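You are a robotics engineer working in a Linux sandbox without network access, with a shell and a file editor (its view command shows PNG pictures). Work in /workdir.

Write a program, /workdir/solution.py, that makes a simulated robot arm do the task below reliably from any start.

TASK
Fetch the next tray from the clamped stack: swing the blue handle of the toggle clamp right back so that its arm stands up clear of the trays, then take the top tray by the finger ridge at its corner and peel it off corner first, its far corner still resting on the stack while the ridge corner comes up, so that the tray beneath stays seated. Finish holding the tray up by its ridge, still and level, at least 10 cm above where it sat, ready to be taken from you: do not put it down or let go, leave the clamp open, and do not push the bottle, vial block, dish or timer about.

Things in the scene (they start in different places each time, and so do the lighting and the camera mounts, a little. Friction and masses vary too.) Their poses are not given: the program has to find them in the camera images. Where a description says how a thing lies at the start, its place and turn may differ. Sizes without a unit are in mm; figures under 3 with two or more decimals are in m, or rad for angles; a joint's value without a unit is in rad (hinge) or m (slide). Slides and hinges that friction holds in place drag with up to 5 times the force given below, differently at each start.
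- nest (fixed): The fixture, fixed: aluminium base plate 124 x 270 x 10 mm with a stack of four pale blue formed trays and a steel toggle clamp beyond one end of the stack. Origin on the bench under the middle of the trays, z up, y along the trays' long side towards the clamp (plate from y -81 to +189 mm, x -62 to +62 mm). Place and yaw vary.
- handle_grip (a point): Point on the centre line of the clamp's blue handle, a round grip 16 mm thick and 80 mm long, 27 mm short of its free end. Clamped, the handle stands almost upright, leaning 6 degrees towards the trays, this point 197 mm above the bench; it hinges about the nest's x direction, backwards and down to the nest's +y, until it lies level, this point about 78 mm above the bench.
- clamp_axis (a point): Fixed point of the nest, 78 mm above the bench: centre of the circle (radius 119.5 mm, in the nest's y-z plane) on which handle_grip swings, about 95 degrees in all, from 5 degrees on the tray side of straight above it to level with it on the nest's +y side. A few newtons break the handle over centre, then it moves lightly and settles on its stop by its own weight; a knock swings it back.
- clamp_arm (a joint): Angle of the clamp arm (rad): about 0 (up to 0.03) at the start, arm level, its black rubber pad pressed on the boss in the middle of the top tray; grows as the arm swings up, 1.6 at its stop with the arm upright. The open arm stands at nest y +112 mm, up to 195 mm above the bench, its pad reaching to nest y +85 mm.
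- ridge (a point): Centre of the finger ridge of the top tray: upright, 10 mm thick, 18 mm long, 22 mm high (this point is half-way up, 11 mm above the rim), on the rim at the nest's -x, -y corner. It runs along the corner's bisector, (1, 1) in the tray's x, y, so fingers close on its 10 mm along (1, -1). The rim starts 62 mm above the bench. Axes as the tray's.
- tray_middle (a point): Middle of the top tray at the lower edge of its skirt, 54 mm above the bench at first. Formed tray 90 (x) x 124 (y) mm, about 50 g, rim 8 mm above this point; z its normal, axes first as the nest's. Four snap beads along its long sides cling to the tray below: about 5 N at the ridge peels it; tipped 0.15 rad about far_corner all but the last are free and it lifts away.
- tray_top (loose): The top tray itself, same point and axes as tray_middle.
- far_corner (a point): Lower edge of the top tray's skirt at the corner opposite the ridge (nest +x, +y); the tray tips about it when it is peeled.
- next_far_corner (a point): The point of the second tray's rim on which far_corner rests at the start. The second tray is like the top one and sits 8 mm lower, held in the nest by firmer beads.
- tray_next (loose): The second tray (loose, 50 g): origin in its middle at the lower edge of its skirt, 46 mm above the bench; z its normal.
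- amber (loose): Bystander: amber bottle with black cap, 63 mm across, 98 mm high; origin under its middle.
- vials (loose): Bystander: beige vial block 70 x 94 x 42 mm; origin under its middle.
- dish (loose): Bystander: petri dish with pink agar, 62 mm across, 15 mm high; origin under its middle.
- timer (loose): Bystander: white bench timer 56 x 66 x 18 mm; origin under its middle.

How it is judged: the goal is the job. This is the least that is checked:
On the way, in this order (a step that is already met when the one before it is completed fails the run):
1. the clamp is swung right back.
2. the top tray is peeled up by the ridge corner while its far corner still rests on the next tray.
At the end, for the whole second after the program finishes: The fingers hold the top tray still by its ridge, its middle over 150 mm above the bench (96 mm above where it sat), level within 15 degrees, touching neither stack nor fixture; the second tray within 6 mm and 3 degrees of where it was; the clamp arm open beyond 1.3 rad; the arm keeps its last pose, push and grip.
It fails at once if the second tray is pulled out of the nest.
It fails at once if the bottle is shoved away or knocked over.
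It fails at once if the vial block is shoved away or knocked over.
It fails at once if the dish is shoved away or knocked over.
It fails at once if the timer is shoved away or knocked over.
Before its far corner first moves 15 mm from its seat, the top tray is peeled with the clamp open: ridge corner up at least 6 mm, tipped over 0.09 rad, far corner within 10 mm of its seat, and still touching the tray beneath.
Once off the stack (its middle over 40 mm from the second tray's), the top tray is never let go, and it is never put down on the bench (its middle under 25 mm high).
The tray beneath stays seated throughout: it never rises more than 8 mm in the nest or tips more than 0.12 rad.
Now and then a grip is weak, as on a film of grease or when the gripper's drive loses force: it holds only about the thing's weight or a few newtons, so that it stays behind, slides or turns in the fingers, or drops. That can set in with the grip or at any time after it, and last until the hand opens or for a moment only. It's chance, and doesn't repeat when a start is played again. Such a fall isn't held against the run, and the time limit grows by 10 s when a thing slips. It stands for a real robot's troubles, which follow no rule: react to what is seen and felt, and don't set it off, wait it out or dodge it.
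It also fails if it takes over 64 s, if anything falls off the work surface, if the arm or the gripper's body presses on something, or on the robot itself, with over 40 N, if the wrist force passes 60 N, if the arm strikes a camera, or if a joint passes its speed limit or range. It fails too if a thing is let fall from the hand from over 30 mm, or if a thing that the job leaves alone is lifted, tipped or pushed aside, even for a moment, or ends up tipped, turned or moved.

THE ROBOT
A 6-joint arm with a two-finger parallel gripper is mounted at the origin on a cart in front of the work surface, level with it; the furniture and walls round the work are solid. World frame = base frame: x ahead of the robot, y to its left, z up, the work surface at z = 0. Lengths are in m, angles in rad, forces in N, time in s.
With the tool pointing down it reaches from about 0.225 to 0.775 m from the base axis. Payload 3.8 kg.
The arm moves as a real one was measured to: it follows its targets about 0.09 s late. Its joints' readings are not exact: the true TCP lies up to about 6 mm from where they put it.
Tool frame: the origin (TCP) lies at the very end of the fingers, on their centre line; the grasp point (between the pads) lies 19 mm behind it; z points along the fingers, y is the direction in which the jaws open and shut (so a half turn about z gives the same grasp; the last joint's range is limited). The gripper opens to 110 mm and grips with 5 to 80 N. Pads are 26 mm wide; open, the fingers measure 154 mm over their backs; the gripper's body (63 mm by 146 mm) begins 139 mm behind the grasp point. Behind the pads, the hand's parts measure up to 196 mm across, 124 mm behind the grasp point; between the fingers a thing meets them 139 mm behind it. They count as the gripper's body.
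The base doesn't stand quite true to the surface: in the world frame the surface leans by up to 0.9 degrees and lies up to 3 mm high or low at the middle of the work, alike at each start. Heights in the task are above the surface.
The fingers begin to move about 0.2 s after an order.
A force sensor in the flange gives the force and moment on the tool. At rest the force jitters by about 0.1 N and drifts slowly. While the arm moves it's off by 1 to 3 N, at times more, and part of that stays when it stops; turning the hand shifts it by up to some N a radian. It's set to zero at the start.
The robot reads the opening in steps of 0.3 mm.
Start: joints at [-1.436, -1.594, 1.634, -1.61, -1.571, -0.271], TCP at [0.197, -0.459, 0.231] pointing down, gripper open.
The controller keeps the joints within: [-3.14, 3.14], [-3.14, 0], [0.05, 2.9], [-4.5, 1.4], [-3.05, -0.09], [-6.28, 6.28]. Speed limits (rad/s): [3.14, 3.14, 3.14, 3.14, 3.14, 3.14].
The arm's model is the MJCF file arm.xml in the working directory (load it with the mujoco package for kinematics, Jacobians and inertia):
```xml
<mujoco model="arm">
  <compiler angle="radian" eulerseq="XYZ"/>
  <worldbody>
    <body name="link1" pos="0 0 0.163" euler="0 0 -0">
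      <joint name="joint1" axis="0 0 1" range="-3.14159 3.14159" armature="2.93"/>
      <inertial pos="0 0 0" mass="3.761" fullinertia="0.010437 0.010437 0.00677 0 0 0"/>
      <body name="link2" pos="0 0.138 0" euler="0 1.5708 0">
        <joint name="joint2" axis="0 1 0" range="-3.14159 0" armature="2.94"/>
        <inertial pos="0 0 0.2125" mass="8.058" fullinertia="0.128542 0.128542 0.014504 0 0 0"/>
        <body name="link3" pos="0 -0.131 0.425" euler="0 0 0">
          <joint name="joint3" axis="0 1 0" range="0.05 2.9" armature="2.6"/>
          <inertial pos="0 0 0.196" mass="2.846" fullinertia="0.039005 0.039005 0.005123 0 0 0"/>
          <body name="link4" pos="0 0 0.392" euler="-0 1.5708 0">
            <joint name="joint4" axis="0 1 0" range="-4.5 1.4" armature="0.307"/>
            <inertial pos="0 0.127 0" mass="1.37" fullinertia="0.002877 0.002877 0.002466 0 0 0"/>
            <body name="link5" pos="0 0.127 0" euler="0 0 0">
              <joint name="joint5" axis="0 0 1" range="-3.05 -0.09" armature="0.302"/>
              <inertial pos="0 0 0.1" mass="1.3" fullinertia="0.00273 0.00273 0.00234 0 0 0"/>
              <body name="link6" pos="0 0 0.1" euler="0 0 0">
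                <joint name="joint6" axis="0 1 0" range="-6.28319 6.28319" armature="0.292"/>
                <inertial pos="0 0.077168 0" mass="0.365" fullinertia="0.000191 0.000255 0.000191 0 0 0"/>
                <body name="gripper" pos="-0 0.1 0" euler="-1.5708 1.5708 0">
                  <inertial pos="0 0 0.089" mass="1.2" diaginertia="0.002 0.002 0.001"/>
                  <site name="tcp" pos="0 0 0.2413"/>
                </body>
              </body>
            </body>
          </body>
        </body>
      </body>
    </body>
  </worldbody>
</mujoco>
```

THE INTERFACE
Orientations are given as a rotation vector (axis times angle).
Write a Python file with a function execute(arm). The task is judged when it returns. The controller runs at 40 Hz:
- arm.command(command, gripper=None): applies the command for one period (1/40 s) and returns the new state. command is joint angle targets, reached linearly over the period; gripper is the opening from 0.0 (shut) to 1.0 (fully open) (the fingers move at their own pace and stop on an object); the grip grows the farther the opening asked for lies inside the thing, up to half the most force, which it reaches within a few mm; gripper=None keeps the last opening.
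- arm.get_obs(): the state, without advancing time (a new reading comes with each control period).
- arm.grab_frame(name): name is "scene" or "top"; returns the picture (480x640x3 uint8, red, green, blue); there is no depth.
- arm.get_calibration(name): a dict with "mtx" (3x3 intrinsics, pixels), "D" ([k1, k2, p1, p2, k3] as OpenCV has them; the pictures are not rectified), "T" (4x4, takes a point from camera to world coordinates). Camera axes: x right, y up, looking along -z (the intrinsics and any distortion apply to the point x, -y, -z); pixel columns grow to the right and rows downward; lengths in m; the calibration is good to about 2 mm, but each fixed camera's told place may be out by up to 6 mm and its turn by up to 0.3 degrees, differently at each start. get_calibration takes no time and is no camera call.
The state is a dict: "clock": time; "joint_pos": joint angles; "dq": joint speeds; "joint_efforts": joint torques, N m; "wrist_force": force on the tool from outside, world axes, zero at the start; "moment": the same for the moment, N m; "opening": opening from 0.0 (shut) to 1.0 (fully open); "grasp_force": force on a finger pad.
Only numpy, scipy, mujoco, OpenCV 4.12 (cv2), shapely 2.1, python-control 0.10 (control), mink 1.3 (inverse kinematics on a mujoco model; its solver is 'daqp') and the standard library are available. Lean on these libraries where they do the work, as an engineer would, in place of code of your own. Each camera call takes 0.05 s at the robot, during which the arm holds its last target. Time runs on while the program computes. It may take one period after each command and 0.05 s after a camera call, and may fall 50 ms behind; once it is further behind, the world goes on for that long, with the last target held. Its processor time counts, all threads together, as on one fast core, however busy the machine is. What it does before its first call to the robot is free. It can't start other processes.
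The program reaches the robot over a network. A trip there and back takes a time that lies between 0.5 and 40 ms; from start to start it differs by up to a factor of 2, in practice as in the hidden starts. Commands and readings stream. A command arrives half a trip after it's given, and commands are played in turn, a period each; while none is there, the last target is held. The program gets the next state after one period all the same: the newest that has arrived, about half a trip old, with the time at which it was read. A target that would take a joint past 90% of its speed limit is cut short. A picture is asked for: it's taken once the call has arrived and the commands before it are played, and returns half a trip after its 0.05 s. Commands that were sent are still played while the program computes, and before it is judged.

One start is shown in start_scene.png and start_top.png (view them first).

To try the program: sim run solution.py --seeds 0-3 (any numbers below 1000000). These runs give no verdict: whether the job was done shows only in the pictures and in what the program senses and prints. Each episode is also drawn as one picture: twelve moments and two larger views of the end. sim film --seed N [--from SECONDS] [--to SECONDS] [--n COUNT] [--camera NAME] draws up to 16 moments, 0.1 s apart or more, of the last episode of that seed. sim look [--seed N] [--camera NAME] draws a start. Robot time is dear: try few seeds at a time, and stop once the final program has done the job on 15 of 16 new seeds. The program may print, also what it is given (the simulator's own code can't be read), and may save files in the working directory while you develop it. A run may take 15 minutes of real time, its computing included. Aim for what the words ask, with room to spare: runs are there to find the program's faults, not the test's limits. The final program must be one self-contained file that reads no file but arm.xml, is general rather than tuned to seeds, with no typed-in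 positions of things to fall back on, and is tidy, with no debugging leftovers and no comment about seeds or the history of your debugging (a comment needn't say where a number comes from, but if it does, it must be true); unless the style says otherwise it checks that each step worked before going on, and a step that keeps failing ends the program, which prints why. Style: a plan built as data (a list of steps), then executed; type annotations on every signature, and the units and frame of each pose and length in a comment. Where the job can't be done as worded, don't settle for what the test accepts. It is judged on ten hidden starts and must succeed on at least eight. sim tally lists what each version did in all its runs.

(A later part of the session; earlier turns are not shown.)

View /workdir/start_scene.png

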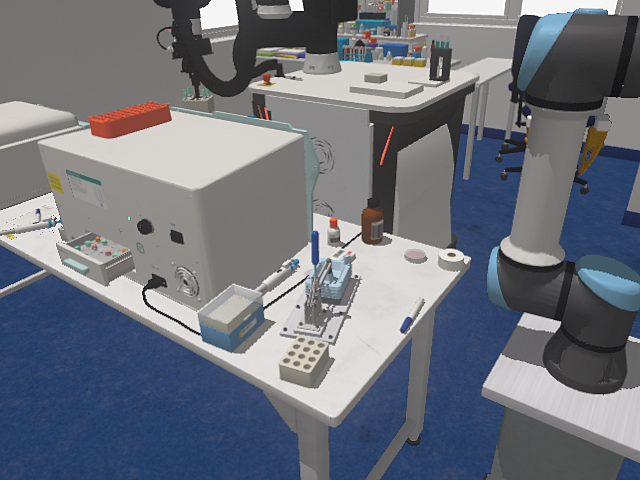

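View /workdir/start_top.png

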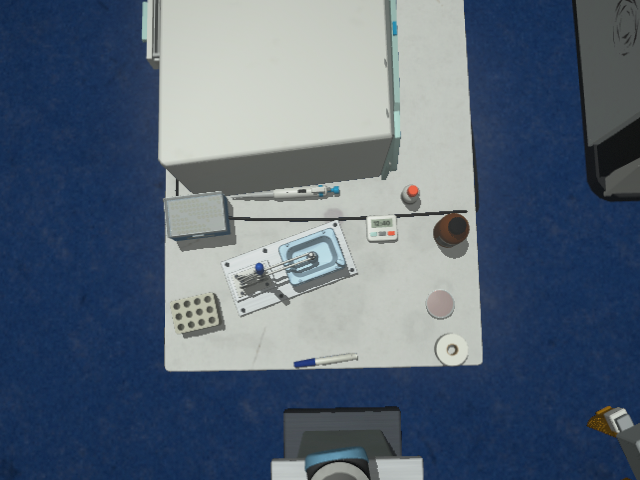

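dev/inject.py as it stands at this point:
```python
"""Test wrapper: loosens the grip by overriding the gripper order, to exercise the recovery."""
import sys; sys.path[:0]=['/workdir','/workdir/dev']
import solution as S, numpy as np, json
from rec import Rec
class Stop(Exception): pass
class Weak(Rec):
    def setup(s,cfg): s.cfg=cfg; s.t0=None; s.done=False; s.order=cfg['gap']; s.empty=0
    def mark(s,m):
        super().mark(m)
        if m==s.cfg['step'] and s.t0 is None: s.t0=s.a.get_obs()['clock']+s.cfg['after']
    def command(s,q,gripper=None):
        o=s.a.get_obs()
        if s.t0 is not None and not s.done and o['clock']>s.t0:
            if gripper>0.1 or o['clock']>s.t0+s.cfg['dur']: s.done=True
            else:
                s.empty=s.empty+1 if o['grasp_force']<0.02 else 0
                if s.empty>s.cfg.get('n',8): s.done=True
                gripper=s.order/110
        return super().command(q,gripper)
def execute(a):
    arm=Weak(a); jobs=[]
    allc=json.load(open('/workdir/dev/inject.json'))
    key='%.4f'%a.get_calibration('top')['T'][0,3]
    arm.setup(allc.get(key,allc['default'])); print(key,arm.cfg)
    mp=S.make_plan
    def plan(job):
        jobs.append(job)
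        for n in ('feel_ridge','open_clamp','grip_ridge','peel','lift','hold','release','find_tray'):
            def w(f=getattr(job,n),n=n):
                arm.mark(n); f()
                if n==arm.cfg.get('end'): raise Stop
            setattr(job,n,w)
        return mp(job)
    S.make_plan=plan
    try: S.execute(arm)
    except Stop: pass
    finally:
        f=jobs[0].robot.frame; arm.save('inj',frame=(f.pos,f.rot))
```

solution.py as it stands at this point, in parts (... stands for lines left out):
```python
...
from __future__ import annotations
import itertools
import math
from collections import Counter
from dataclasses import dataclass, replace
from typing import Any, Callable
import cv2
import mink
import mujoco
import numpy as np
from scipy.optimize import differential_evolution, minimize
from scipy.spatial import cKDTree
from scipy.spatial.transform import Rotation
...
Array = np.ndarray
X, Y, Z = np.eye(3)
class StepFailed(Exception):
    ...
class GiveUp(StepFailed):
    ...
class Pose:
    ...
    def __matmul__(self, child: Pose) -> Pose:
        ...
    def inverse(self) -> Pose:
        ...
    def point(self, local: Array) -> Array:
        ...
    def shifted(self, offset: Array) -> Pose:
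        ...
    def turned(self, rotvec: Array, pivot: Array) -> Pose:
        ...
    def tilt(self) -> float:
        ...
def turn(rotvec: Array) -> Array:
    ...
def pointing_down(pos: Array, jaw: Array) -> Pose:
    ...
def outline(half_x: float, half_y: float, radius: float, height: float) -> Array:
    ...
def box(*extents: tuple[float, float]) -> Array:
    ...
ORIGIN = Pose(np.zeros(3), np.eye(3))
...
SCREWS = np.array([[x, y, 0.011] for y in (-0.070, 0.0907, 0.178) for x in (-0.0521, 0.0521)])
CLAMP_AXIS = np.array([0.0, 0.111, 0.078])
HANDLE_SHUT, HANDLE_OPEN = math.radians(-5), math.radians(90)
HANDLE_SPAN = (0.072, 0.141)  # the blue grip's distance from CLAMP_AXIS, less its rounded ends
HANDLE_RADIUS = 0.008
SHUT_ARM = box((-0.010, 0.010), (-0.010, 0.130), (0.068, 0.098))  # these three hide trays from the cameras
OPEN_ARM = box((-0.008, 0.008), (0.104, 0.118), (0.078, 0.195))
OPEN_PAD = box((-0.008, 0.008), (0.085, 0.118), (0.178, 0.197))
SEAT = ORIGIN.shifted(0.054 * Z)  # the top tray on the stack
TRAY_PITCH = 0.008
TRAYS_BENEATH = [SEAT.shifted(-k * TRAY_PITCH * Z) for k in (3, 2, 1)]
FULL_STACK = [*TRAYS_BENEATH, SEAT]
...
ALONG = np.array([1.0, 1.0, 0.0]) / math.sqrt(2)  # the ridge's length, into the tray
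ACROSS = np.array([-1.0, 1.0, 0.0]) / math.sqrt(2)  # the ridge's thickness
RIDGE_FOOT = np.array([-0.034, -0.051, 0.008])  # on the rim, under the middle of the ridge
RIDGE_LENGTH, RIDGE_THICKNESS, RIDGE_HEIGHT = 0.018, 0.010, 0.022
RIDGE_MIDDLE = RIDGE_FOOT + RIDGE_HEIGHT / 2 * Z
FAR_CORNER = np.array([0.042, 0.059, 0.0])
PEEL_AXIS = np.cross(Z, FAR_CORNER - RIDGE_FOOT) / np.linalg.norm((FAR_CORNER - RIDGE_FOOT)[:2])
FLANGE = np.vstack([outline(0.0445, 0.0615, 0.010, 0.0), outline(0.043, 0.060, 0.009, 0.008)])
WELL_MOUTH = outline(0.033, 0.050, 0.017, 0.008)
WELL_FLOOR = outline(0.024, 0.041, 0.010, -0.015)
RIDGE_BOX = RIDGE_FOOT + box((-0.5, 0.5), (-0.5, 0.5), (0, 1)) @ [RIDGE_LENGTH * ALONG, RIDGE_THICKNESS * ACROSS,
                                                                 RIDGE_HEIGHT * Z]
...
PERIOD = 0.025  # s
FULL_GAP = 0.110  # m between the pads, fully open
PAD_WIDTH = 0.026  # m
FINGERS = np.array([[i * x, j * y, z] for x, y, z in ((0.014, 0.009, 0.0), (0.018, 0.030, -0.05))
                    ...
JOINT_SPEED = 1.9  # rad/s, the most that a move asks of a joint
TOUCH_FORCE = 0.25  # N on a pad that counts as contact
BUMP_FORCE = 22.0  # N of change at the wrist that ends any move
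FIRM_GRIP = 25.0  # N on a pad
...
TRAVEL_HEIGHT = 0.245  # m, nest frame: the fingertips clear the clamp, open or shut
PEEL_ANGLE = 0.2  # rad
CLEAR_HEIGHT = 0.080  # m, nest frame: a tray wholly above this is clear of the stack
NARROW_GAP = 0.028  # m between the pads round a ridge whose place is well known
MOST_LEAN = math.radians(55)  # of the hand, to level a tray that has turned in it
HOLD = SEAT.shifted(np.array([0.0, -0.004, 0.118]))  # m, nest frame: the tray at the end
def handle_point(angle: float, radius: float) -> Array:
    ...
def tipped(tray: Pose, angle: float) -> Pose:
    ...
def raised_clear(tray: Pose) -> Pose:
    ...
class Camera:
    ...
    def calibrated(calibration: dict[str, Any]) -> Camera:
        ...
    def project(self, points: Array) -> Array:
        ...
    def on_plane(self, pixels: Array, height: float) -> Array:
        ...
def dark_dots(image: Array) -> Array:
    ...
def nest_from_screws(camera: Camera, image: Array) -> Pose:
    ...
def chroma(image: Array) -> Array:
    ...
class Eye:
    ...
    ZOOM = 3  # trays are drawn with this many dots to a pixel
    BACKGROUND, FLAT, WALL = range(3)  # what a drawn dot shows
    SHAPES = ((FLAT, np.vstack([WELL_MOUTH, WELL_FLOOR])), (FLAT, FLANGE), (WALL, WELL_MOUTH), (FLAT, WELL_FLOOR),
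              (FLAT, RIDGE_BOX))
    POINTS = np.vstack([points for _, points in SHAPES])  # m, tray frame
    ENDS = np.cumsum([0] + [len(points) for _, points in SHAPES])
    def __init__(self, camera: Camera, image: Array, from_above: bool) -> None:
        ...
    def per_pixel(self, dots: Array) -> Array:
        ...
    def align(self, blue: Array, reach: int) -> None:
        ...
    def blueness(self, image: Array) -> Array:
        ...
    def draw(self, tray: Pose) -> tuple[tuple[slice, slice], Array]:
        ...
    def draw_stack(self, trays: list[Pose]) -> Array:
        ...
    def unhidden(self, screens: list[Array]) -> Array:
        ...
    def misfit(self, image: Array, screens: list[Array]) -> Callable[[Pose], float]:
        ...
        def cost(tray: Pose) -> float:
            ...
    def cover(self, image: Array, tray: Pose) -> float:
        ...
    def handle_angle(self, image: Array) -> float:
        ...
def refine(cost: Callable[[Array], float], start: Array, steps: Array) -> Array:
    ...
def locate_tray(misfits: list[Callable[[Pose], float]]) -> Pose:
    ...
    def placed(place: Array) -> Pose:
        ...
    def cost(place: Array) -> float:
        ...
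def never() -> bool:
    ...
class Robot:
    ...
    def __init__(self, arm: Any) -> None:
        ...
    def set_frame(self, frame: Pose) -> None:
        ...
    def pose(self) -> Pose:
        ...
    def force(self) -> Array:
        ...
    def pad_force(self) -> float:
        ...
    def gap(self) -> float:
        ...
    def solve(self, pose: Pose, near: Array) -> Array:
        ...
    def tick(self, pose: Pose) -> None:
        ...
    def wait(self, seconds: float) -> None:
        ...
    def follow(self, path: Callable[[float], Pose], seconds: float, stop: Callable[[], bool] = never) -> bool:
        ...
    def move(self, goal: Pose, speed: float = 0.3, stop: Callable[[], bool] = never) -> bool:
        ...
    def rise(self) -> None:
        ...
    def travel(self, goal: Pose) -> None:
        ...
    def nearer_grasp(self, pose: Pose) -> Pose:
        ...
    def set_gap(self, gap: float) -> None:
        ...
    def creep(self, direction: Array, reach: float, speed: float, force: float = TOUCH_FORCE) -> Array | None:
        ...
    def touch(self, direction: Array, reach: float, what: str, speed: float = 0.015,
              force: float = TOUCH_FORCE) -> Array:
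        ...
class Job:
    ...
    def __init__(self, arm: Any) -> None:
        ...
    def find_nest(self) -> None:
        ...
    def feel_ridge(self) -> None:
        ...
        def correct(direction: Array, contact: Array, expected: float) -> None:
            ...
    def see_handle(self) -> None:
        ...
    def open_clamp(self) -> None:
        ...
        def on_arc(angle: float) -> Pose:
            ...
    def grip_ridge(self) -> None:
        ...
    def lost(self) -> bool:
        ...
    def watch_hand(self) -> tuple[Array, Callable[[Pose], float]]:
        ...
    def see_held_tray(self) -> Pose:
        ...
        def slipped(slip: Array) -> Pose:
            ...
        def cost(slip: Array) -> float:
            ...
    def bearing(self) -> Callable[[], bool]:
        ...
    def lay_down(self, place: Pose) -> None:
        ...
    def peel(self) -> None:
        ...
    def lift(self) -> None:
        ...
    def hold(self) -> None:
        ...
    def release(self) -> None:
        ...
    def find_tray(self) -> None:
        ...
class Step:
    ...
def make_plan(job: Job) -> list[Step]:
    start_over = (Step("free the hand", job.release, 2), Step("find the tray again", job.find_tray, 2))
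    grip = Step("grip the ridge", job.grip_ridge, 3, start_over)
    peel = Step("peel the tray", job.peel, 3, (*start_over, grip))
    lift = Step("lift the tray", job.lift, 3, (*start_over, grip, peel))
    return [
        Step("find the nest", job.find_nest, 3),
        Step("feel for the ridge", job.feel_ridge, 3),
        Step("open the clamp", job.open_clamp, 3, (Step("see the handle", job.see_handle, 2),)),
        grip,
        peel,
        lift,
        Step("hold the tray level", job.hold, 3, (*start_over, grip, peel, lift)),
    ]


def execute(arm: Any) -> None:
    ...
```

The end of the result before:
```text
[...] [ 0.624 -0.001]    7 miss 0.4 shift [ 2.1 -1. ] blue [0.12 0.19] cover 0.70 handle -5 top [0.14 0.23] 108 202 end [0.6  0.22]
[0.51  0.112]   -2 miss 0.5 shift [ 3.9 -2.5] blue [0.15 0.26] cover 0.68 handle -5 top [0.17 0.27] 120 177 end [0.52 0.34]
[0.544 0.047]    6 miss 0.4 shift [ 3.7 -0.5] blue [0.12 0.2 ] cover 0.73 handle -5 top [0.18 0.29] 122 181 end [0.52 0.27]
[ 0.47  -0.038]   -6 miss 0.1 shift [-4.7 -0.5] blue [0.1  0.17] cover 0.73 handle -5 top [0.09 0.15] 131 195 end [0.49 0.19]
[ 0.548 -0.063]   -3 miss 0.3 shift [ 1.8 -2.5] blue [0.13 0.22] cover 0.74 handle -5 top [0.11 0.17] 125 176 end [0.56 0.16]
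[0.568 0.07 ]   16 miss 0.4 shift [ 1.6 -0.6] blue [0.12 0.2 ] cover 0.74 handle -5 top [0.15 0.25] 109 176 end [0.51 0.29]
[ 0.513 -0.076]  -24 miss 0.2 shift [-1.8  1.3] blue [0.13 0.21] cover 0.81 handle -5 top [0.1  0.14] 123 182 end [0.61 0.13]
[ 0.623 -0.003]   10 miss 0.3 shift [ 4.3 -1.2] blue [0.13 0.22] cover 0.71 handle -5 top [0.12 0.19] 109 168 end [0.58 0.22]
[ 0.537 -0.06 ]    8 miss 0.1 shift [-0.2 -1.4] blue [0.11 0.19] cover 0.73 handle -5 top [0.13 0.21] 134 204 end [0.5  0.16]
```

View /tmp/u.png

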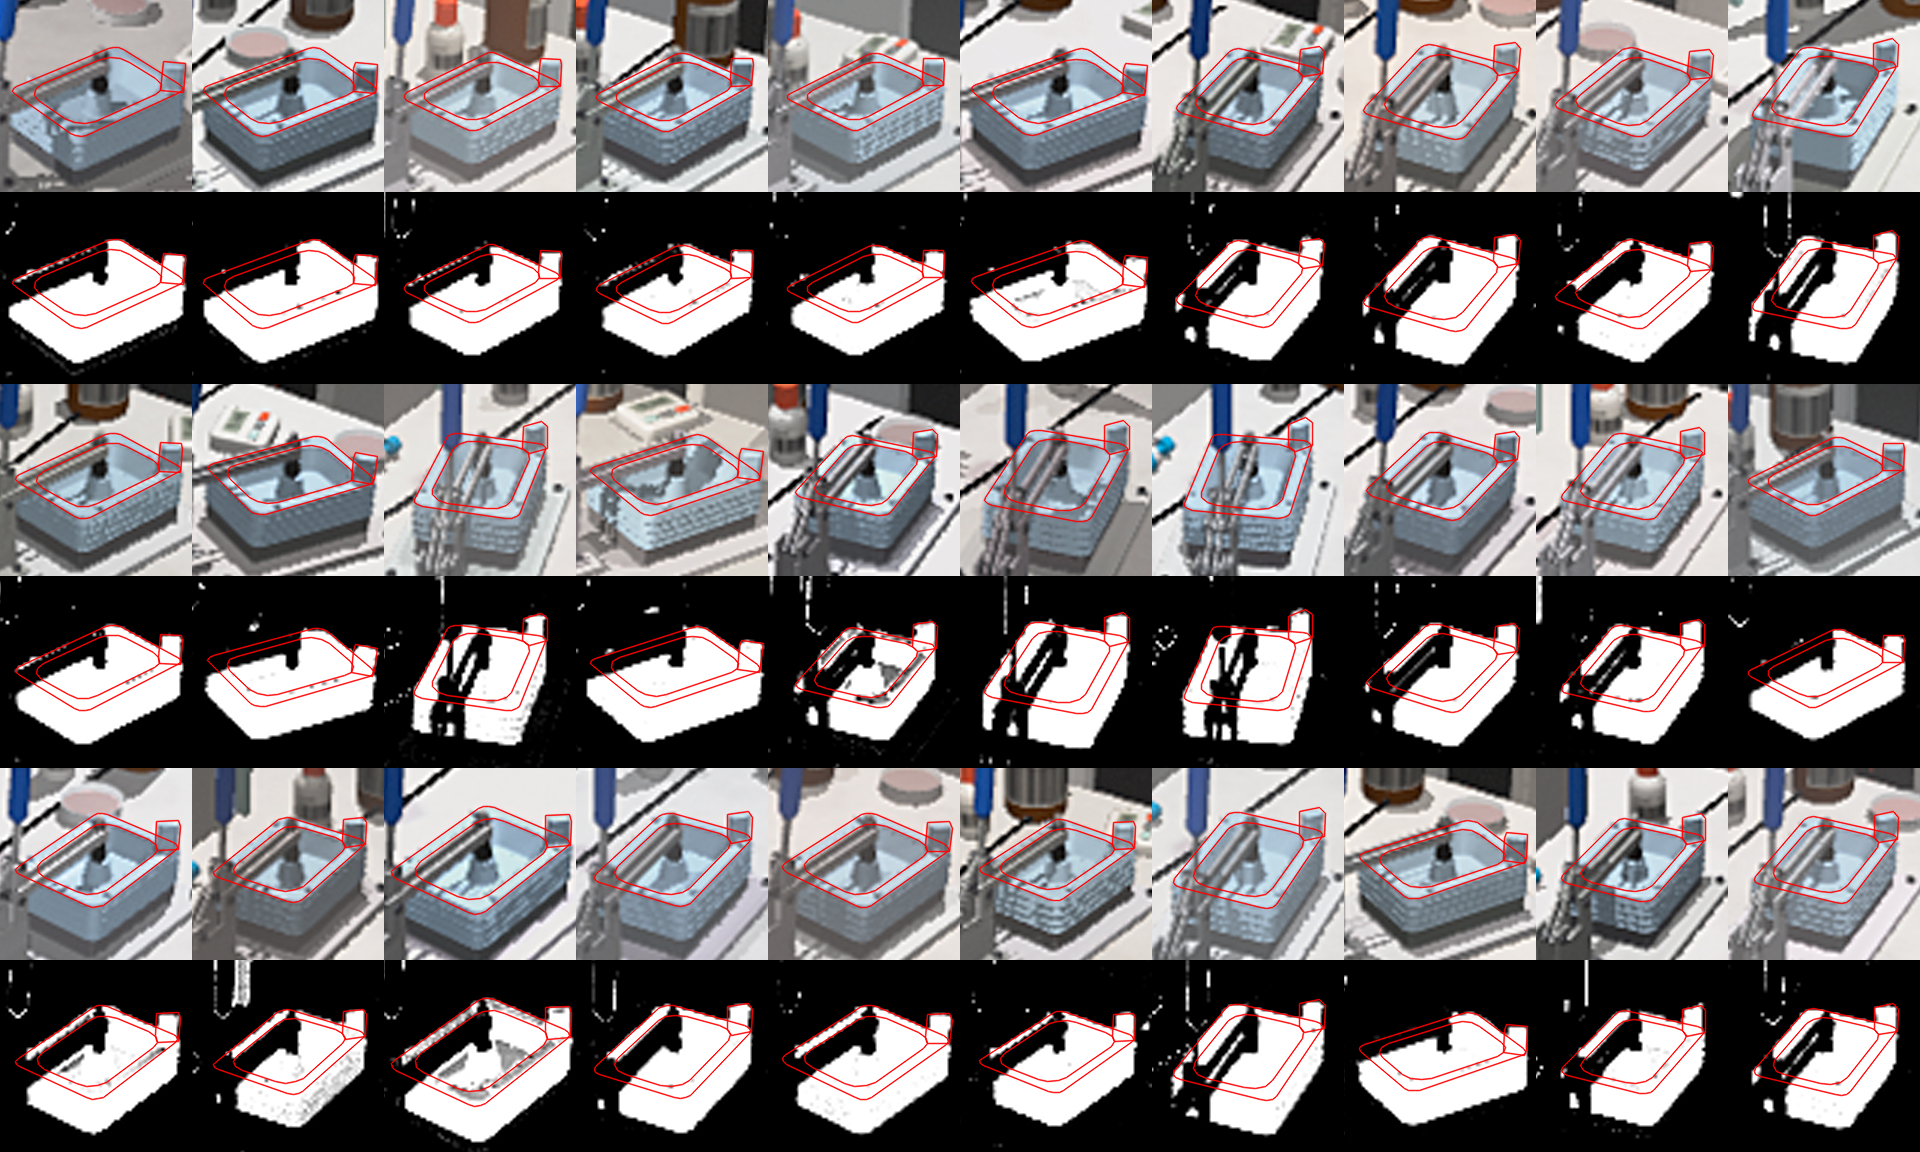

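```bash
cd /workdir && python - <<'E'
t=open('dev/inject.py').read().replace("arm.mark(n); f()\n","arm.mark(n); f()\n                if n==arm.cfg.get('fail'): arm.cfg['fail']=None; raise S.StepFailed('forced by the test')\n"); open('dev/inject.py','w').write(t)
E
r(){ echo "{\"default\":$2}" > dev/inject.json; sim run dev/inject.py --seeds $1 | grep -v -e 'find the nest' -e 'feel for the ridge: done' -e '^1 run'; }
r 9 '{"step":"lift","after":1.0,"gap":10.05,"dur":30}'
r 31 '{"step":"peel","after":0.7,"gap":9.55,"dur":30}'
r 38 '{"step":"none","after":0,"gap":0,"dur":0,"fail":"hold"}'
python dev/plot.py -2 22 46
```

View /tmp/t.png

```text
seed 9: ran (42.38 s, 0.89 s of it while the program computed)
  peaks (forces smoothed over 0.04 s; joint_speed as a share of its limit): {'wrist_N': 11.65, 'joint_speed': 0.57}
  printed:
    0.4401 {'step': 'lift', 'after': 1.0, 'gap': 10.05, 'dur': 30}
     18.3 s  open the clamp: done
     23.5 s  grip the ridge: done
    The tray is tipped 0.19 rad, gripped with 40 N.
     26.0 s  peel the tray: done
     27.4 s  lift the tray: FAILED, the tray slipped out of the fingers
     28.6 s  free the hand: done
    The tray lies 10 mm from its seat, 8 deg off level.
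     31.5 s  find the tray again: done
     36.3 s  grip the ridge: done
    The tray is tipped 0.21 rad, gripped with 40 N.
     38.8 s  peel the tray: done
     40.5 s  lift the tray: done
    The tray is 121 mm above its seat, 0 deg off level, gripped with 40 N.
     41.0 s  hold the tray level: done
    log dev/logs/inj_1799219136.24.pkl
seed 9 drawn, picture: /workdir/pics/film_47_9.png
seed 31: ran (42.83 s, 0.92 s of it while the program computed)
  peaks (forces smoothed over 0.04 s; joint_speed as a share of its limit): {'wrist_N': 8.64, 'joint_speed': 0.59}
  printed:
    0.4372 {'step': 'peel', 'after': 0.7, 'gap': 9.55, 'dur': 30}
     18.6 s  open the clamp: done
     23.8 s  grip the ridge: done
    The tray is tipped 0.16 rad, gripped with 3 N.
     27.2 s  peel the tray: FAILED, the grip gave way
     28.4 s  free the hand: done
    The tray lies 7 mm from its seat, 9 deg off level.
     31.7 s  find the tray again: done
     36.7 s  grip the ridge: done
    The tray is tipped 0.19 rad, gripped with 40 N.
     39.2 s  peel the tray: done
     40.9 s  lift the tray: done
    The tray is 120 mm above its seat, 0 deg off level, gripped with 40 N.
     41.5 s  hold the tray level: done
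    log dev/logs/inj_1799219184.96.pkl
seed 31 drawn, picture: /workdir/pics/film_48_31.png
seed 38: ran (49.27 s, 0.97 s of it while the program computed)
  peaks (forces smoothed over 0.04 s; joint_speed as a share of its limit): {'wrist_N': 8.68, 'joint_speed': 0.59}
  printed:
    0.4493 {'step': 'none', 'after': 0, 'gap': 0, 'dur': 0, 'fail': 'hold'}
     18.4 s  open the clamp: done
     23.6 s  grip the ridge: done
    The tray is tipped 0.20 rad, gripped with 40 N.
     26.1 s  peel the tray: done
     28.0 s  lift the tray: done
    The tray is 120 mm above its seat, 1 deg off level, gripped with 40 N.
     28.5 s  hold the tray level: FAILED, forced by the test
     34.4 s  free the hand: done
    The tray lies 4 mm from its seat, 4 deg off level.
     37.8 s  find the tray again: done
     42.8 s  grip the ridge: done
    The tray is tipped 0.22 rad, gripped with 40 N.
     45.3 s  peel the tray: done
     47.3 s  lift the tray: done
    The tray is 124 mm above its seat, 4 deg off level, gripped with 40 N.
     47.9 s  hold the tray level: done
    log dev/logs/inj_1799219239.54.pkl
seed 38 drawn, picture: /workdir/pics/film_49_38.png
```

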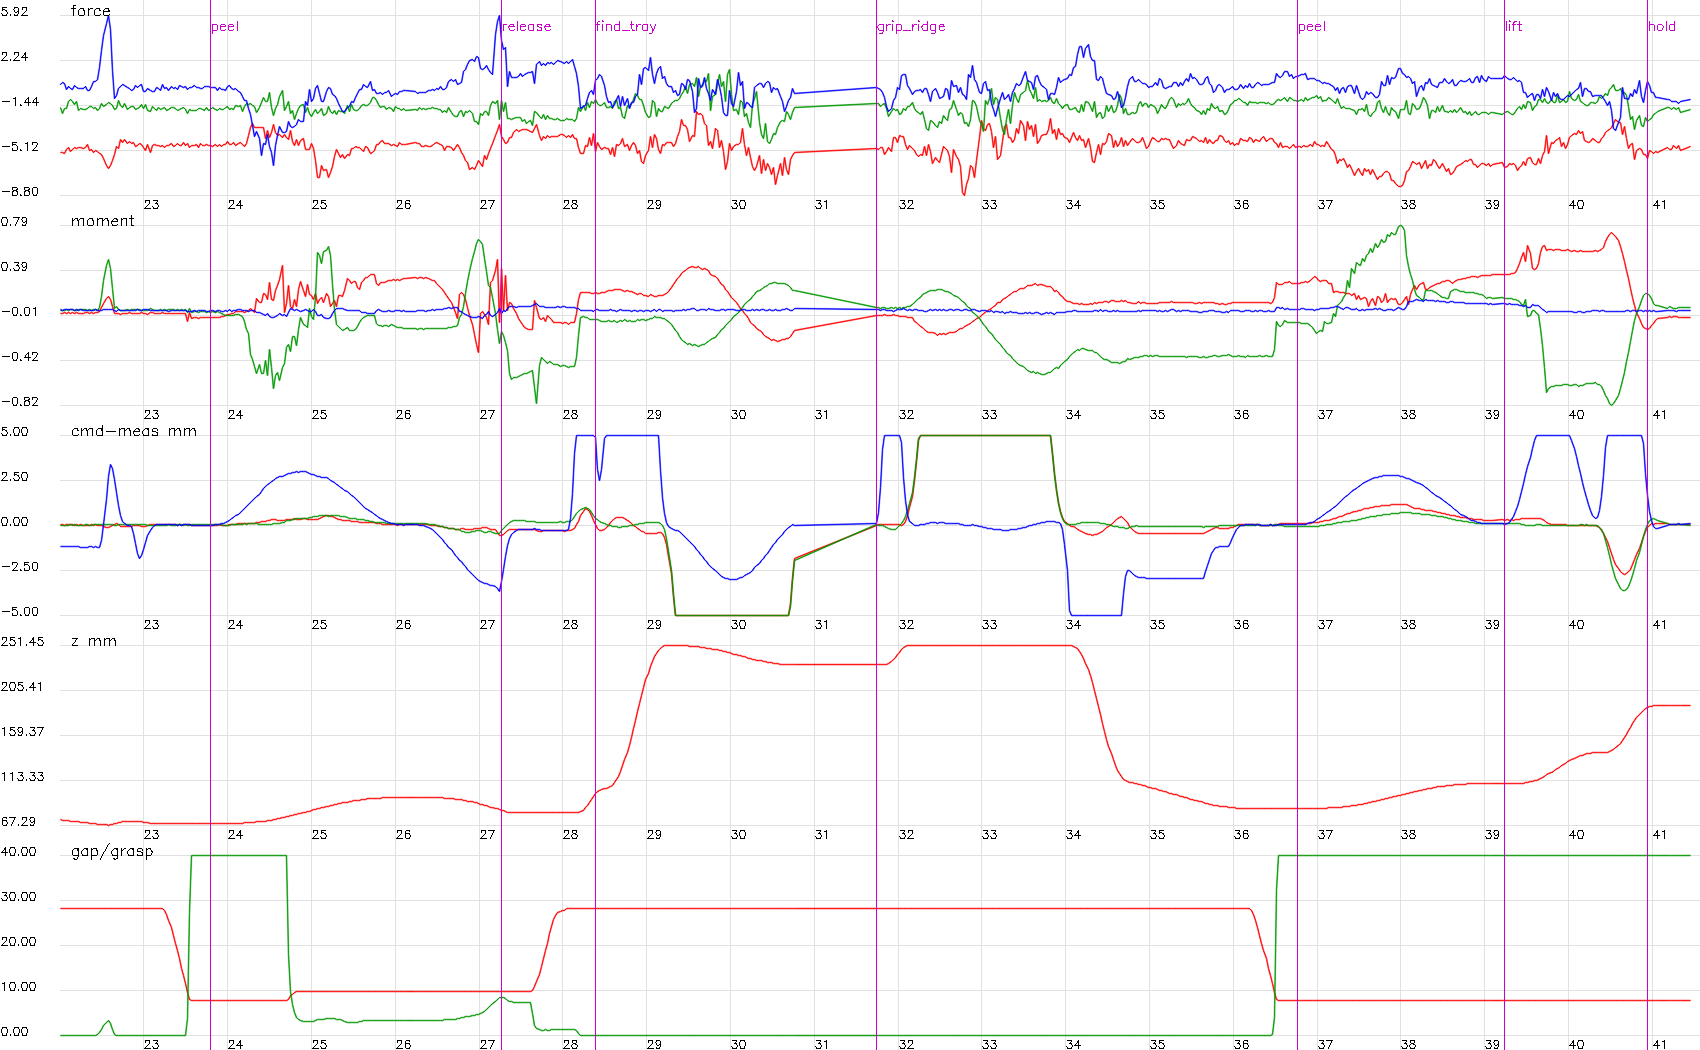

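View /workdir/pics/film_48_31.png

```bash
cd /workdir && sed -n 1,400p solution.py; awk 'length>120{print FILENAME": "FNR}' solution.py; grep -n DBG solution.py
```

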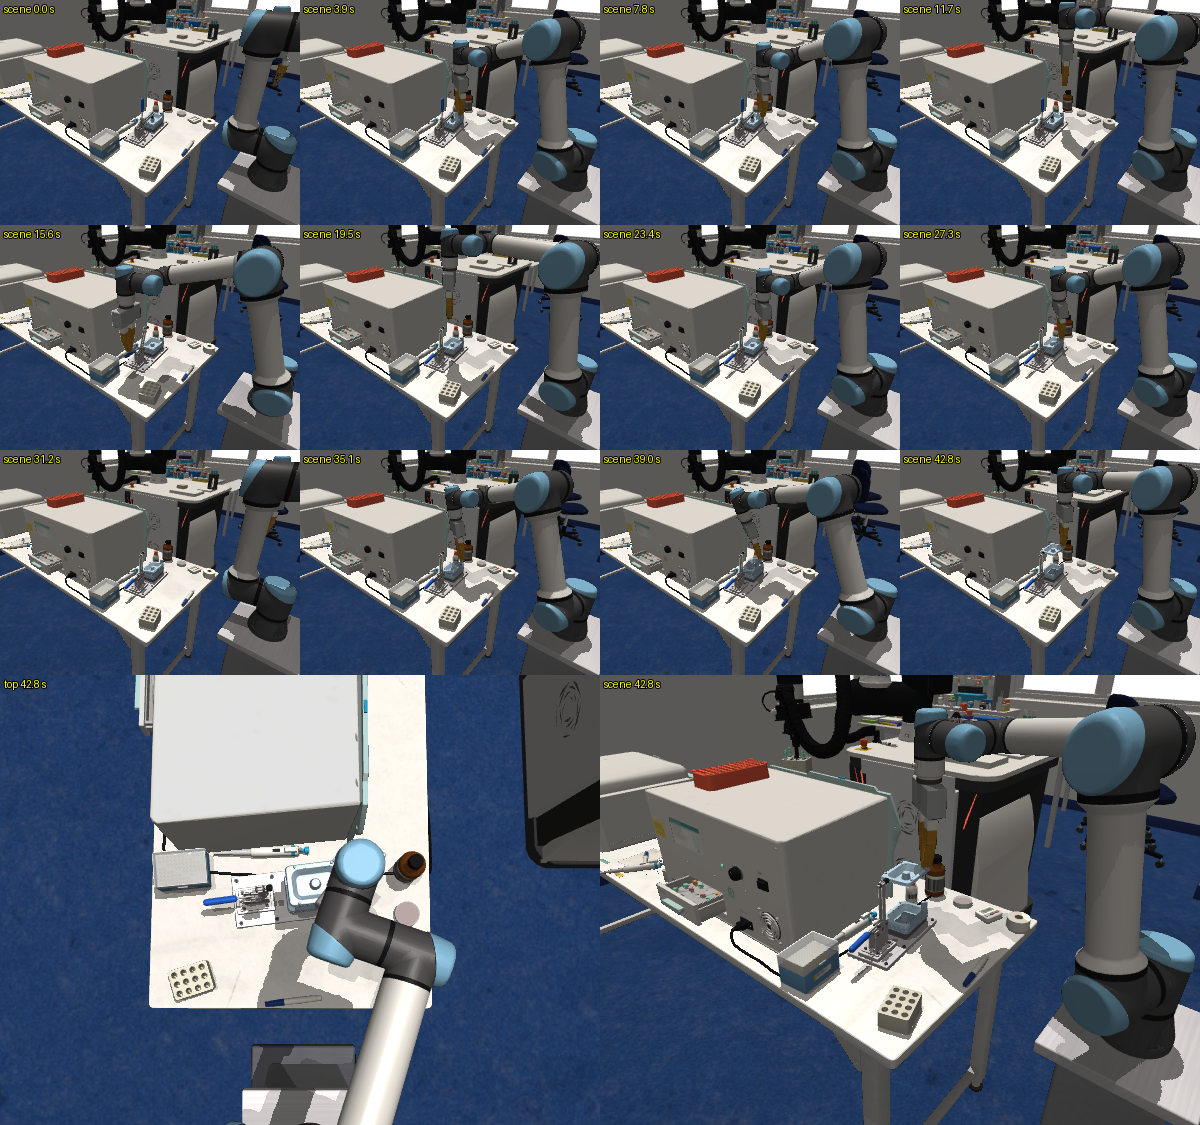

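```text
"""Open the toggle clamp, peel the top tray off the stack by its ridge and hold it up.

The top camera finds the nest by the screws of its base plate. The fingers then feel for the
ridge while the stack is still clamped, which takes out the errors of the camera and the arm.
Both cameras check the work, and find the tray again if it slips from the fingers.

Units: m, rad, N, s; pixels are (column, row). Frames:
  world  the robot's base
  nest   on the bench under the middle of the trays; y towards the clamp, z up
  tray   middle of a tray at the lower edge of its skirt; axes as the nest's while seated
  tool   at the fingertips; z along the fingers, y along the jaws' travel
"""
from __future__ import annotations

import itertools
import math
from collections import Counter
from dataclasses import dataclass, replace
from typing import Any, Callable

import cv2
import mink
import mujoco
import numpy as np
from scipy.optimize import differential_evolution, minimize
from scipy.spatial import cKDTree
from scipy.spatial.transform import Rotation

cv2.setNumThreads(1)

Array = np.ndarray
X, Y, Z = np.eye(3)


class StepFailed(Exception):
    """A step did not have its effect; the text says what was seen or felt."""


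class GiveUp(StepFailed):
    """A failure after which trying again would do more harm than good."""


# ---------------------------------------------------------------- geometry

@dataclass(frozen=True)
class Pose:
    """A frame as seen from its parent frame."""

    pos: Array  # m, parent frame
    rot: Array  # 3 x 3; the columns are the frame's axes in the parent frame

    def __matmul__(self, child: Pose) -> Pose:
        return Pose(self.point(child.pos), self.rot @ child.rot)

    def inverse(self) -> Pose:
        return Pose(-self.rot.T @ self.pos, self.rot.T)

    def point(self, local: Array) -> Array:
        """Take points (m) from this frame to the parent frame."""
        return local @ self.rot.T + self.pos

    def shifted(self, offset: Array) -> Pose:
        """This pose moved by offset (m, parent frame)."""
        return Pose(self.pos + offset, self.rot)

    def turned(self, rotvec: Array, pivot: Array) -> Pose:
        """This pose turned by rotvec (rad) about pivot (m), both in the parent frame."""
        rot = turn(rotvec)
        return Pose(pivot + rot @ (self.pos - pivot), rot @ self.rot)

    @property
    def tilt(self) -> float:
        """Angle (rad) between this frame's z and the parent's."""
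        return math.acos(min(1.0, self.rot[2, 2]))


def turn(rotvec: Array) -> Array:
    """Rotation matrix of a rotation vector (rad)."""
    return cv2.Rodrigues(rotvec)[0]


def pointing_down(pos: Array, jaw: Array) -> Pose:
    """Tool pose at pos (m) with the fingers along -z and the jaws along jaw, all in one frame."""
    return Pose(pos, np.column_stack([np.cross(jaw, -Z), jaw, -Z]))


def outline(half_x: float, half_y: float, radius: float, height: float) -> Array:
    """Points (m, tray frame) round a level rectangle with rounded corners (sizes in m)."""
    angles = np.radians(np.arange(0, 360, 90)[:, None] + [0, 30, 60, 90])
    centres = np.array([[1, 1], [-1, 1], [-1, -1], [1, -1]]) * [half_x - radius, half_y - radius]
    return np.stack([centres[:, :1] + radius * np.cos(angles), centres[:, 1:] + radius * np.sin(angles),
                     np.full(angles.shape, height)], -1).reshape(-1, 3)


def box(*extents: tuple[float, float]) -> Array:
    """The corners (m) of a box with these extents along x, y and z."""
    return np.array(list(itertools.product(*extents)))


ORIGIN = Pose(np.zeros(3), np.eye(3))

# The fixture: m and rad, nest frame. Handle angles run from upright towards +y.
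SCREWS = np.array([[x, y, 0.011] for y in (-0.070, 0.0907, 0.178) for x in (-0.0521, 0.0521)])
CLAMP_AXIS = np.array([0.0, 0.111, 0.078])
HANDLE_SHUT, HANDLE_OPEN = math.radians(-5), math.radians(90)
HANDLE_SPAN = (0.072, 0.141)  # the blue grip's distance from CLAMP_AXIS, less its rounded ends
HANDLE_RADIUS = 0.008
SHUT_ARM = box((-0.010, 0.010), (-0.010, 0.130), (0.068, 0.098))  # these three hide trays from the cameras
OPEN_ARM = box((-0.008, 0.008), (0.104, 0.118), (0.078, 0.195))
OPEN_PAD = box((-0.008, 0.008), (0.085, 0.118), (0.178, 0.197))
SEAT = ORIGIN.shifted(0.054 * Z)  # the top tray on the stack
TRAY_PITCH = 0.008
TRAYS_BENEATH = [SEAT.shifted(-k * TRAY_PITCH * Z) for k in (3, 2, 1)]
FULL_STACK = [*TRAYS_BENEATH, SEAT]

# A tray: m, tray frame.
ALONG = np.array([1.0, 1.0, 0.0]) / math.sqrt(2)  # the ridge's length, into the tray
ACROSS = np.array([-1.0, 1.0, 0.0]) / math.sqrt(2)  # the ridge's thickness
RIDGE_FOOT = np.array([-0.034, -0.051, 0.008])  # on the rim, under the middle of the ridge
RIDGE_LENGTH, RIDGE_THICKNESS, RIDGE_HEIGHT = 0.018, 0.010, 0.022
RIDGE_MIDDLE = RIDGE_FOOT + RIDGE_HEIGHT / 2 * Z
FAR_CORNER = np.array([0.042, 0.059, 0.0])
PEEL_AXIS = np.cross(Z, FAR_CORNER - RIDGE_FOOT) / np.linalg.norm((FAR_CORNER - RIDGE_FOOT)[:2])
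FLANGE = np.vstack([outline(0.0445, 0.0615, 0.010, 0.0), outline(0.043, 0.060, 0.009, 0.008)])
WELL_MOUTH = outline(0.033, 0.050, 0.017, 0.008)
WELL_FLOOR = outline(0.024, 0.041, 0.010, -0.015)
RIDGE_BOX = RIDGE_FOOT + box((-0.5, 0.5), (-0.5, 0.5), (0, 1)) @ [RIDGE_LENGTH * ALONG, RIDGE_THICKNESS * ACROSS,
                                                                 RIDGE_HEIGHT * Z]

# The robot.
PERIOD = 0.025  # s
FULL_GAP = 0.110  # m between the pads, fully open
PAD_WIDTH = 0.026  # m
FINGERS = np.array([[i * x, j * y, z] for x, y, z in ((0.014, 0.009, 0.0), (0.018, 0.030, -0.05))
                    for i in (-1, 1) for j in (-1, 1)])  # m, tool frame: their hull when on the ridge
JOINT_SPEED = 1.9  # rad/s, the most that a move asks of a joint
TOUCH_FORCE = 0.25  # N on a pad that counts as contact
BUMP_FORCE = 22.0  # N of change at the wrist that ends any move
FIRM_GRIP = 25.0  # N on a pad

# The job.
TRAVEL_HEIGHT = 0.245  # m, nest frame: the fingertips clear the clamp, open or shut
PEEL_ANGLE = 0.2  # rad
CLEAR_HEIGHT = 0.080  # m, nest frame: a tray wholly above this is clear of the stack
NARROW_GAP = 0.028  # m between the pads round a ridge whose place is well known
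MOST_LEAN = math.radians(55)  # of the hand, to level a tray that has turned in it
HOLD = SEAT.shifted(np.array([0.0, -0.004, 0.118]))  # m, nest frame: the tray at the end


def handle_point(angle: float, radius: float) -> Array:
    """Point (m, nest frame) at radius (m) from the clamp's axis and at a handle angle (rad)."""
    return CLAMP_AXIS + radius * np.array([0.0, math.sin(angle), math.cos(angle)])


def tipped(tray: Pose, angle: float) -> Pose:
    """A tray (pose in the nest frame) tipped by angle (rad) about its far corner, ridge up."""
    return tray @ ORIGIN.turned(angle * PEEL_AXIS, FAR_CORNER)


def raised_clear(tray: Pose) -> Pose:
    """A tray (pose in the nest frame) moved straight up until it is clear of the stack."""
    lowest = tray.point(np.vstack([FLANGE, WELL_FLOOR]))[:, 2].min()
    return tray.shifted(max(0.0, CLEAR_HEIGHT - lowest) * Z)


# ---------------------------------------------------------------- seeing

@dataclass(frozen=True)
class Camera:
    matrix: Array  # pixels
    distortion: Array
    pose: Pose  # m, world or nest frame; OpenCV's camera axes

    @staticmethod
    def calibrated(calibration: dict[str, Any]) -> Camera:
        """The camera, placed in the world frame."""
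        frame = np.asarray(calibration["T"], float)
        return Camera(np.asarray(calibration["mtx"], float), np.asarray(calibration["D"], float),
                      Pose(frame[:3, 3], frame[:3, :3] * [1, -1, -1]))

    def project(self, points: Array) -> Array:
        """Pixels of points (m, in the frame the camera is placed in)."""
        local = (points - self.pose.pos) @ self.pose.rot
        return cv2.projectPoints(local, np.zeros(3), np.zeros(3), self.matrix, self.distortion)[0][:, 0]

    def on_plane(self, pixels: Array, height: float) -> Array:
        """Points (m) at z = height (m) seen at the pixels, in the frame the camera is placed in."""
        flat = cv2.undistortPoints(pixels[:, None], self.matrix, self.distortion)[:, 0]
        rays = np.column_stack([flat, np.ones(len(flat))]) @ self.pose.rot.T
        return self.pose.pos + rays * (height - self.pose.pos[2]) / rays[:, 2:]


def dark_dots(image: Array) -> Array:
    """Pixels of the centres of small, round, dark spots."""
    grey = np.log(cv2.cvtColor(image, cv2.COLOR_RGB2GRAY).astype(np.float32) + 20)
    smooth = cv2.GaussianBlur(grey, (0, 0), 1.3)
    dxx, dyy, dxy = (cv2.Sobel(smooth, cv2.CV_32F, i, j) / 4 for i, j in ((2, 0), (0, 2), (1, 1)))
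    curvature = (dxx + dyy) / 2 - np.hypot((dxx - dyy) / 2, dxy)  # the lesser one, so lines score nothing
    peaks = (curvature == cv2.dilate(curvature, np.ones((5, 5)))) & (curvature > 0.025)
    rows, cols = np.nonzero(peaks[2:-2, 2:-2])
    down, right = np.mgrid[0:5, 0:5].reshape(2, -1)
    rows, cols = rows[:, None] + down, cols[:, None] + right
    weight = np.clip(curvature[rows, cols], 0, None)
    return np.column_stack([(weight * cols).sum(1), (weight * rows).sum(1)]) / weight.sum(1)[:, None]


def nest_from_screws(camera: Camera, image: Array) -> Pose:
    """The nest (m, world frame), from the pattern of the six screws in its base plate."""
    as_complex = np.array([1, 1j, 0])  # points on the bench are x + iy (m)
    screws = SCREWS @ as_complex
    dots = camera.on_plane(dark_dots(image), SCREWS[0, 2]) @ as_complex
    spans = dots[None, :] - dots[:, None]
    guesses = []
    for first, second in ((0, 5), (1, 4)):
        diagonal = screws[second] - screws[first]
        i, j = np.nonzero(abs(abs(spans) - abs(diagonal)) < 0.006)
        guesses.append(dots[i, None] + spans[i, j, None] / diagonal * (screws - screws[first]))
    placed = np.concatenate(guesses)
    miss, nearest = cKDTree(np.column_stack([dots.real, dots.imag])).query(np.dstack([placed.real, placed.imag]))
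    if not np.any((miss < 0.003).sum(1) >= 5):
        raise StepFailed("fewer than five screws of the base plate are to be seen")
    best = np.argmin(np.minimum(miss, 0.003).sum(1))
    seen = miss[best] < 0.003
    model, found = screws[seen], dots[nearest[best, seen]]
    yaw = np.angle(np.vdot(model - model.mean(), found - found.mean()))
    origin = found.mean() - np.exp(1j * yaw) * model.mean()
    return Pose(np.array([origin.real, origin.imag, 0.0]), turn(yaw * Z))


def chroma(image: Array) -> Array:
    """Per pixel, the logarithms of green / red and blue / red, which shade hardly changes."""
    logs = np.log(image.astype(np.float32) + 8)
    return logs[..., 1:] - logs[..., :1]


class Eye:
    """A camera placed in the nest frame, which has learnt the trays' look from the full stack."""

    ZOOM = 3  # trays are drawn with this many dots to a pixel
    BACKGROUND, FLAT, WALL = range(3)  # what a drawn dot shows
    SHAPES = ((FLAT, np.vstack([WELL_MOUTH, WELL_FLOOR])), (FLAT, FLANGE), (WALL, WELL_MOUTH), (FLAT, WELL_FLOOR),
              (FLAT, RIDGE_BOX))
    POINTS = np.vstack([points for _, points in SHAPES])  # m, tray frame
    ENDS = np.cumsum([0] + [len(points) for _, points in SHAPES])

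    def __init__(self, camera: Camera, image: Array, from_above: bool) -> None:
        self.camera, self.from_above = camera, from_above
        self.size = np.array(image.shape[1::-1])
        stack = self.per_pixel(self.draw_stack(FULL_STACK))
        inside = stack != self.BACKGROUND
        around = (cv2.dilate(inside.astype(np.uint8), np.ones((31, 31))) > 0) & ~inside
        colours, grey = chroma(image), image.mean(2)
        ranked = colours[inside][np.argsort(colours[inside][:, 1])]  # the clamp and glare first, the handle last
        self.plain = np.median(colours[around], axis=0)
        self.blue = np.median(ranked[int(0.6 * len(ranked)):int(0.85 * len(ranked))], axis=0) - self.plain
        self.wall_grey, self.flat_grey = np.median(grey[stack == self.WALL]), np.median(grey[stack == self.FLAT])
        blue = self.blueness(image)
        self.flat_blueness = float(np.median(blue[stack == self.FLAT]))  # glare can bleach the level faces
        if not from_above:
            self.align(blue, 12)
            self.align(blue, 3)
        self.beneath = self.per_pixel(self.draw_stack(TRAYS_BENEATH))

    def per_pixel(self, dots: Array) -> Array:
        return dots[self.ZOOM // 2::self.ZOOM, self.ZOOM // 2::self.ZOOM]

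    def align(self, blue: Array, reach: int) -> None:
        """Shift the picture's centre by up to reach pixels, to lay the drawn stack on the one seen."""
        inside = (self.draw_stack(FULL_STACK) != self.BACKGROUND).astype(np.float32)
        inside = cv2.resize(inside, tuple(self.size), interpolation=cv2.INTER_AREA)
        x, y, width, height = cv2.boundingRect(np.uint8(inside > 0))
        evidence = (blue - 0.5) * self.unhidden([SHUT_ARM])
        fit = cv2.matchTemplate(evidence[y - reach:y + height + reach, x - reach:x + width + reach],
                                inside[y:y + height, x:x + width], cv2.TM_CCORR)
        weight = np.clip(fit - fit.max() + 0.015 * inside.sum(), 0, None)
        rows, cols = np.indices(fit.shape) - reach
        matrix = self.camera.matrix.copy()
        matrix[:2, 2] += [np.average(cols, weights=weight), np.average(rows, weights=weight)]
        self.camera = replace(self.camera, matrix=matrix)

    def blueness(self, image: Array) -> Array:
        """Per pixel, 1 for the trays' pale blue, falling to 0 for greyer or deeper colours."""
        colours = chroma(image) - self.plain
        share = colours @ self.blue / (self.blue @ self.blue)
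        off_hue = np.linalg.norm(colours - share[..., None] * self.blue, axis=-1) / np.linalg.norm(self.blue)
        fits = np.minimum.reduce([(share - 0.25) / 0.5, (2.0 - share) / 0.4, (0.45 - off_hue) / 0.2,
                                  (image.mean(2) - 35) / 15])
        return np.clip(fits, 0, 1).astype(np.float32)

    def draw(self, tray: Pose) -> tuple[tuple[slice, slice], Array]:
        """Draw a tray (pose in the nest frame): the part of the zoomed picture it takes, and its dots."""
        dots = (self.camera.project(tray.point(self.POINTS)) + 0.5) * self.ZOOM - 0.5
        dots = np.rint(dots).clip(0, self.size * self.ZOOM - 1).astype(np.int32)
        x, y, width, height = cv2.boundingRect(dots)
        dots -= np.array([x, y], np.int32)
        labels = np.zeros((height, width), np.uint8)
        for (label, _), start, end in zip(self.SHAPES, self.ENDS, self.ENDS[1:]):
            cv2.fillConvexPoly(labels, cv2.convexHull(dots[start:end]), label)
        return np.s_[y:y + height, x:x + width], labels

    def draw_stack(self, trays: list[Pose]) -> Array:
        """The whole zoomed picture of trays (poses in the nest frame), the lowest first."""
        canvas = np.zeros(self.size[::-1] * self.ZOOM, np.uint8)
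        for tray in trays:
            part, labels = self.draw(tray)
            np.copyto(canvas[part], labels, where=labels != self.BACKGROUND)
        return canvas

    def unhidden(self, screens: list[Array]) -> Array:
        """Per pixel, whether it lies clear of the hulls of these sets of points (m, nest frame)."""
        clear = np.ones(self.size[::-1], np.uint8)
        for points in screens:
            cv2.fillConvexPoly(clear, cv2.convexHull(np.rint(self.camera.project(points)).astype(np.int32)), 0)
        return clear > 0

    def misfit(self, image: Array, screens: list[Array]) -> Callable[[Pose], float]:
        """How badly (in pixels) the top tray at a pose (nest frame) explains the unhidden picture."""
        blue = self.blueness(image)
        costs = [blue, 1 - blue, 1 - blue]
        if self.from_above:  # from there, the well's wall shows as a dark ring between bright faces
            light = np.clip((image.mean(2) - self.wall_grey) / (self.flat_grey - self.wall_grey), 0, 1)
            costs[self.WALL] = np.maximum(1 - blue, light)
            costs[self.FLAT] = np.maximum(self.flat_blueness * (1 - blue), 0.7 * (1 - light))
        present = np.choose(self.beneath, costs)
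        clear = self.unhidden(screens)
        changes = {label: cv2.resize(np.float32((costs[label] - present) * clear), None, fx=self.ZOOM, fy=self.ZOOM)
                   for label in (self.FLAT, self.WALL)}

        def cost(tray: Pose) -> float:
            part, labels = self.draw(tray)
            masks = {label: (labels == label).view(np.uint8) for label in changes}
            return sum(cv2.mean(changes[label][part], mask)[0] * cv2.countNonZero(mask)
                       for label, mask in masks.items()) / self.ZOOM ** 2

        return cost

    def cover(self, image: Array, tray: Pose) -> float:
        """The share of the outline of a tray (pose in the nest frame) that is filled with pale blue."""
        inside = self.per_pixel(self.draw_stack([tray])) != self.BACKGROUND
        return float(self.blueness(image)[inside].mean())

    def handle_angle(self, image: Array) -> float:
        """The angle (rad) at which the clamp's deep blue handle is seen."""
        deep_blue = cv2.GaussianBlur((chroma(image)[..., 1] - self.plain[1] > 0.55).astype(np.float32), (0, 0), 1.5)
        angles = np.linspace(HANDLE_SHUT, HANDLE_OPEN, 39)
        points = np.array([handle_point(a, r) for a in angles for r in np.linspace(*HANDLE_SPAN, 12)])
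        pixels = self.camera.project(points).reshape(len(angles), -1, 2).astype(np.float32)
        fit = cv2.remap(deep_blue, pixels, None, cv2.INTER_LINEAR).mean(1)
        if fit.max() < 0.4:
            raise StepFailed("the blue handle is not to be seen on the clamp")
        return float(angles[fit > 0.95 * fit.max()].max())


def refine(cost: Callable[[Array], float], start: Array, steps: Array) -> Array:
    """The nearest minimum of cost; steps gives each parameter's first stride, in its own unit."""
    simplex = np.vstack([np.zeros(len(start)), np.eye(len(start))])
    options = {"initial_simplex": simplex, "xatol": 0.05, "fatol": 0.5, "maxfev": 60 * len(start)}
    return start + steps * minimize(lambda p: cost(start + steps * p), simplex[0], method="Nelder-Mead",
                                    options=options).x


def locate_tray(misfits: list[Callable[[Pose], float]]) -> Pose:
    """The pose (m, nest frame) of the loose top tray that best explains all the pictures."""

    def placed(place: Array) -> Pose:
        """The tray at x, y, z (m), leaning about x and y and turned about z (rad)."""
        return Pose(place[:3], turn(place[3:] * [1, 1, 0]) @ turn(place[5] * Z))

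    def cost(place: Array) -> float:
        return sum(misfit(placed(place)) for misfit in misfits)

    on_stack = np.r_[SEAT.pos + 0.004 * Z, 0, 0, 0]
    bounds = [(-0.16, 0.16), (-0.18, 0.10), (0.012, 0.10), (-0.8, 0.8), (-0.8, 0.8), (-1.5, 1.5)]
    search = differential_evolution(cost, bounds, x0=on_stack, popsize=8, maxiter=45, tol=0, recombination=0.9,
                                    polish=False, rng=0)
    steps = np.array([0.005, 0.005, 0.005, 0.1, 0.1, 0.1])
    return placed(min((refine(cost, refine(cost, start, steps), steps / 2) for start in (search.x, on_stack)),
                      key=cost))


# ---------------------------------------------------------------- moving

def never() -> bool:
    return False


class Robot:
    """The arm and its gripper. Tool poses, directions and forces are all in the work frame."""

    def __init__(self, arm: Any) -> None:
        self.config = mink.Configuration(mujoco.MjModel.from_xml_path("arm.xml"))
        self.task = mink.FrameTask("tcp", "site", position_cost=1.0, orientation_cost=0.5)
        self.arm = arm
        self.state = arm.get_obs()
        self.frame = ORIGIN  # the work frame (m, world frame): the nest, once that is found
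        self.joints = np.array(self.state["joint_pos"])  # rad, as last ordered
        self.target = self.pose  # the tool pose last ordered
        self.gap_order = FULL_GAP  # m

    def set_frame(self, frame: Pose) -> None:
```

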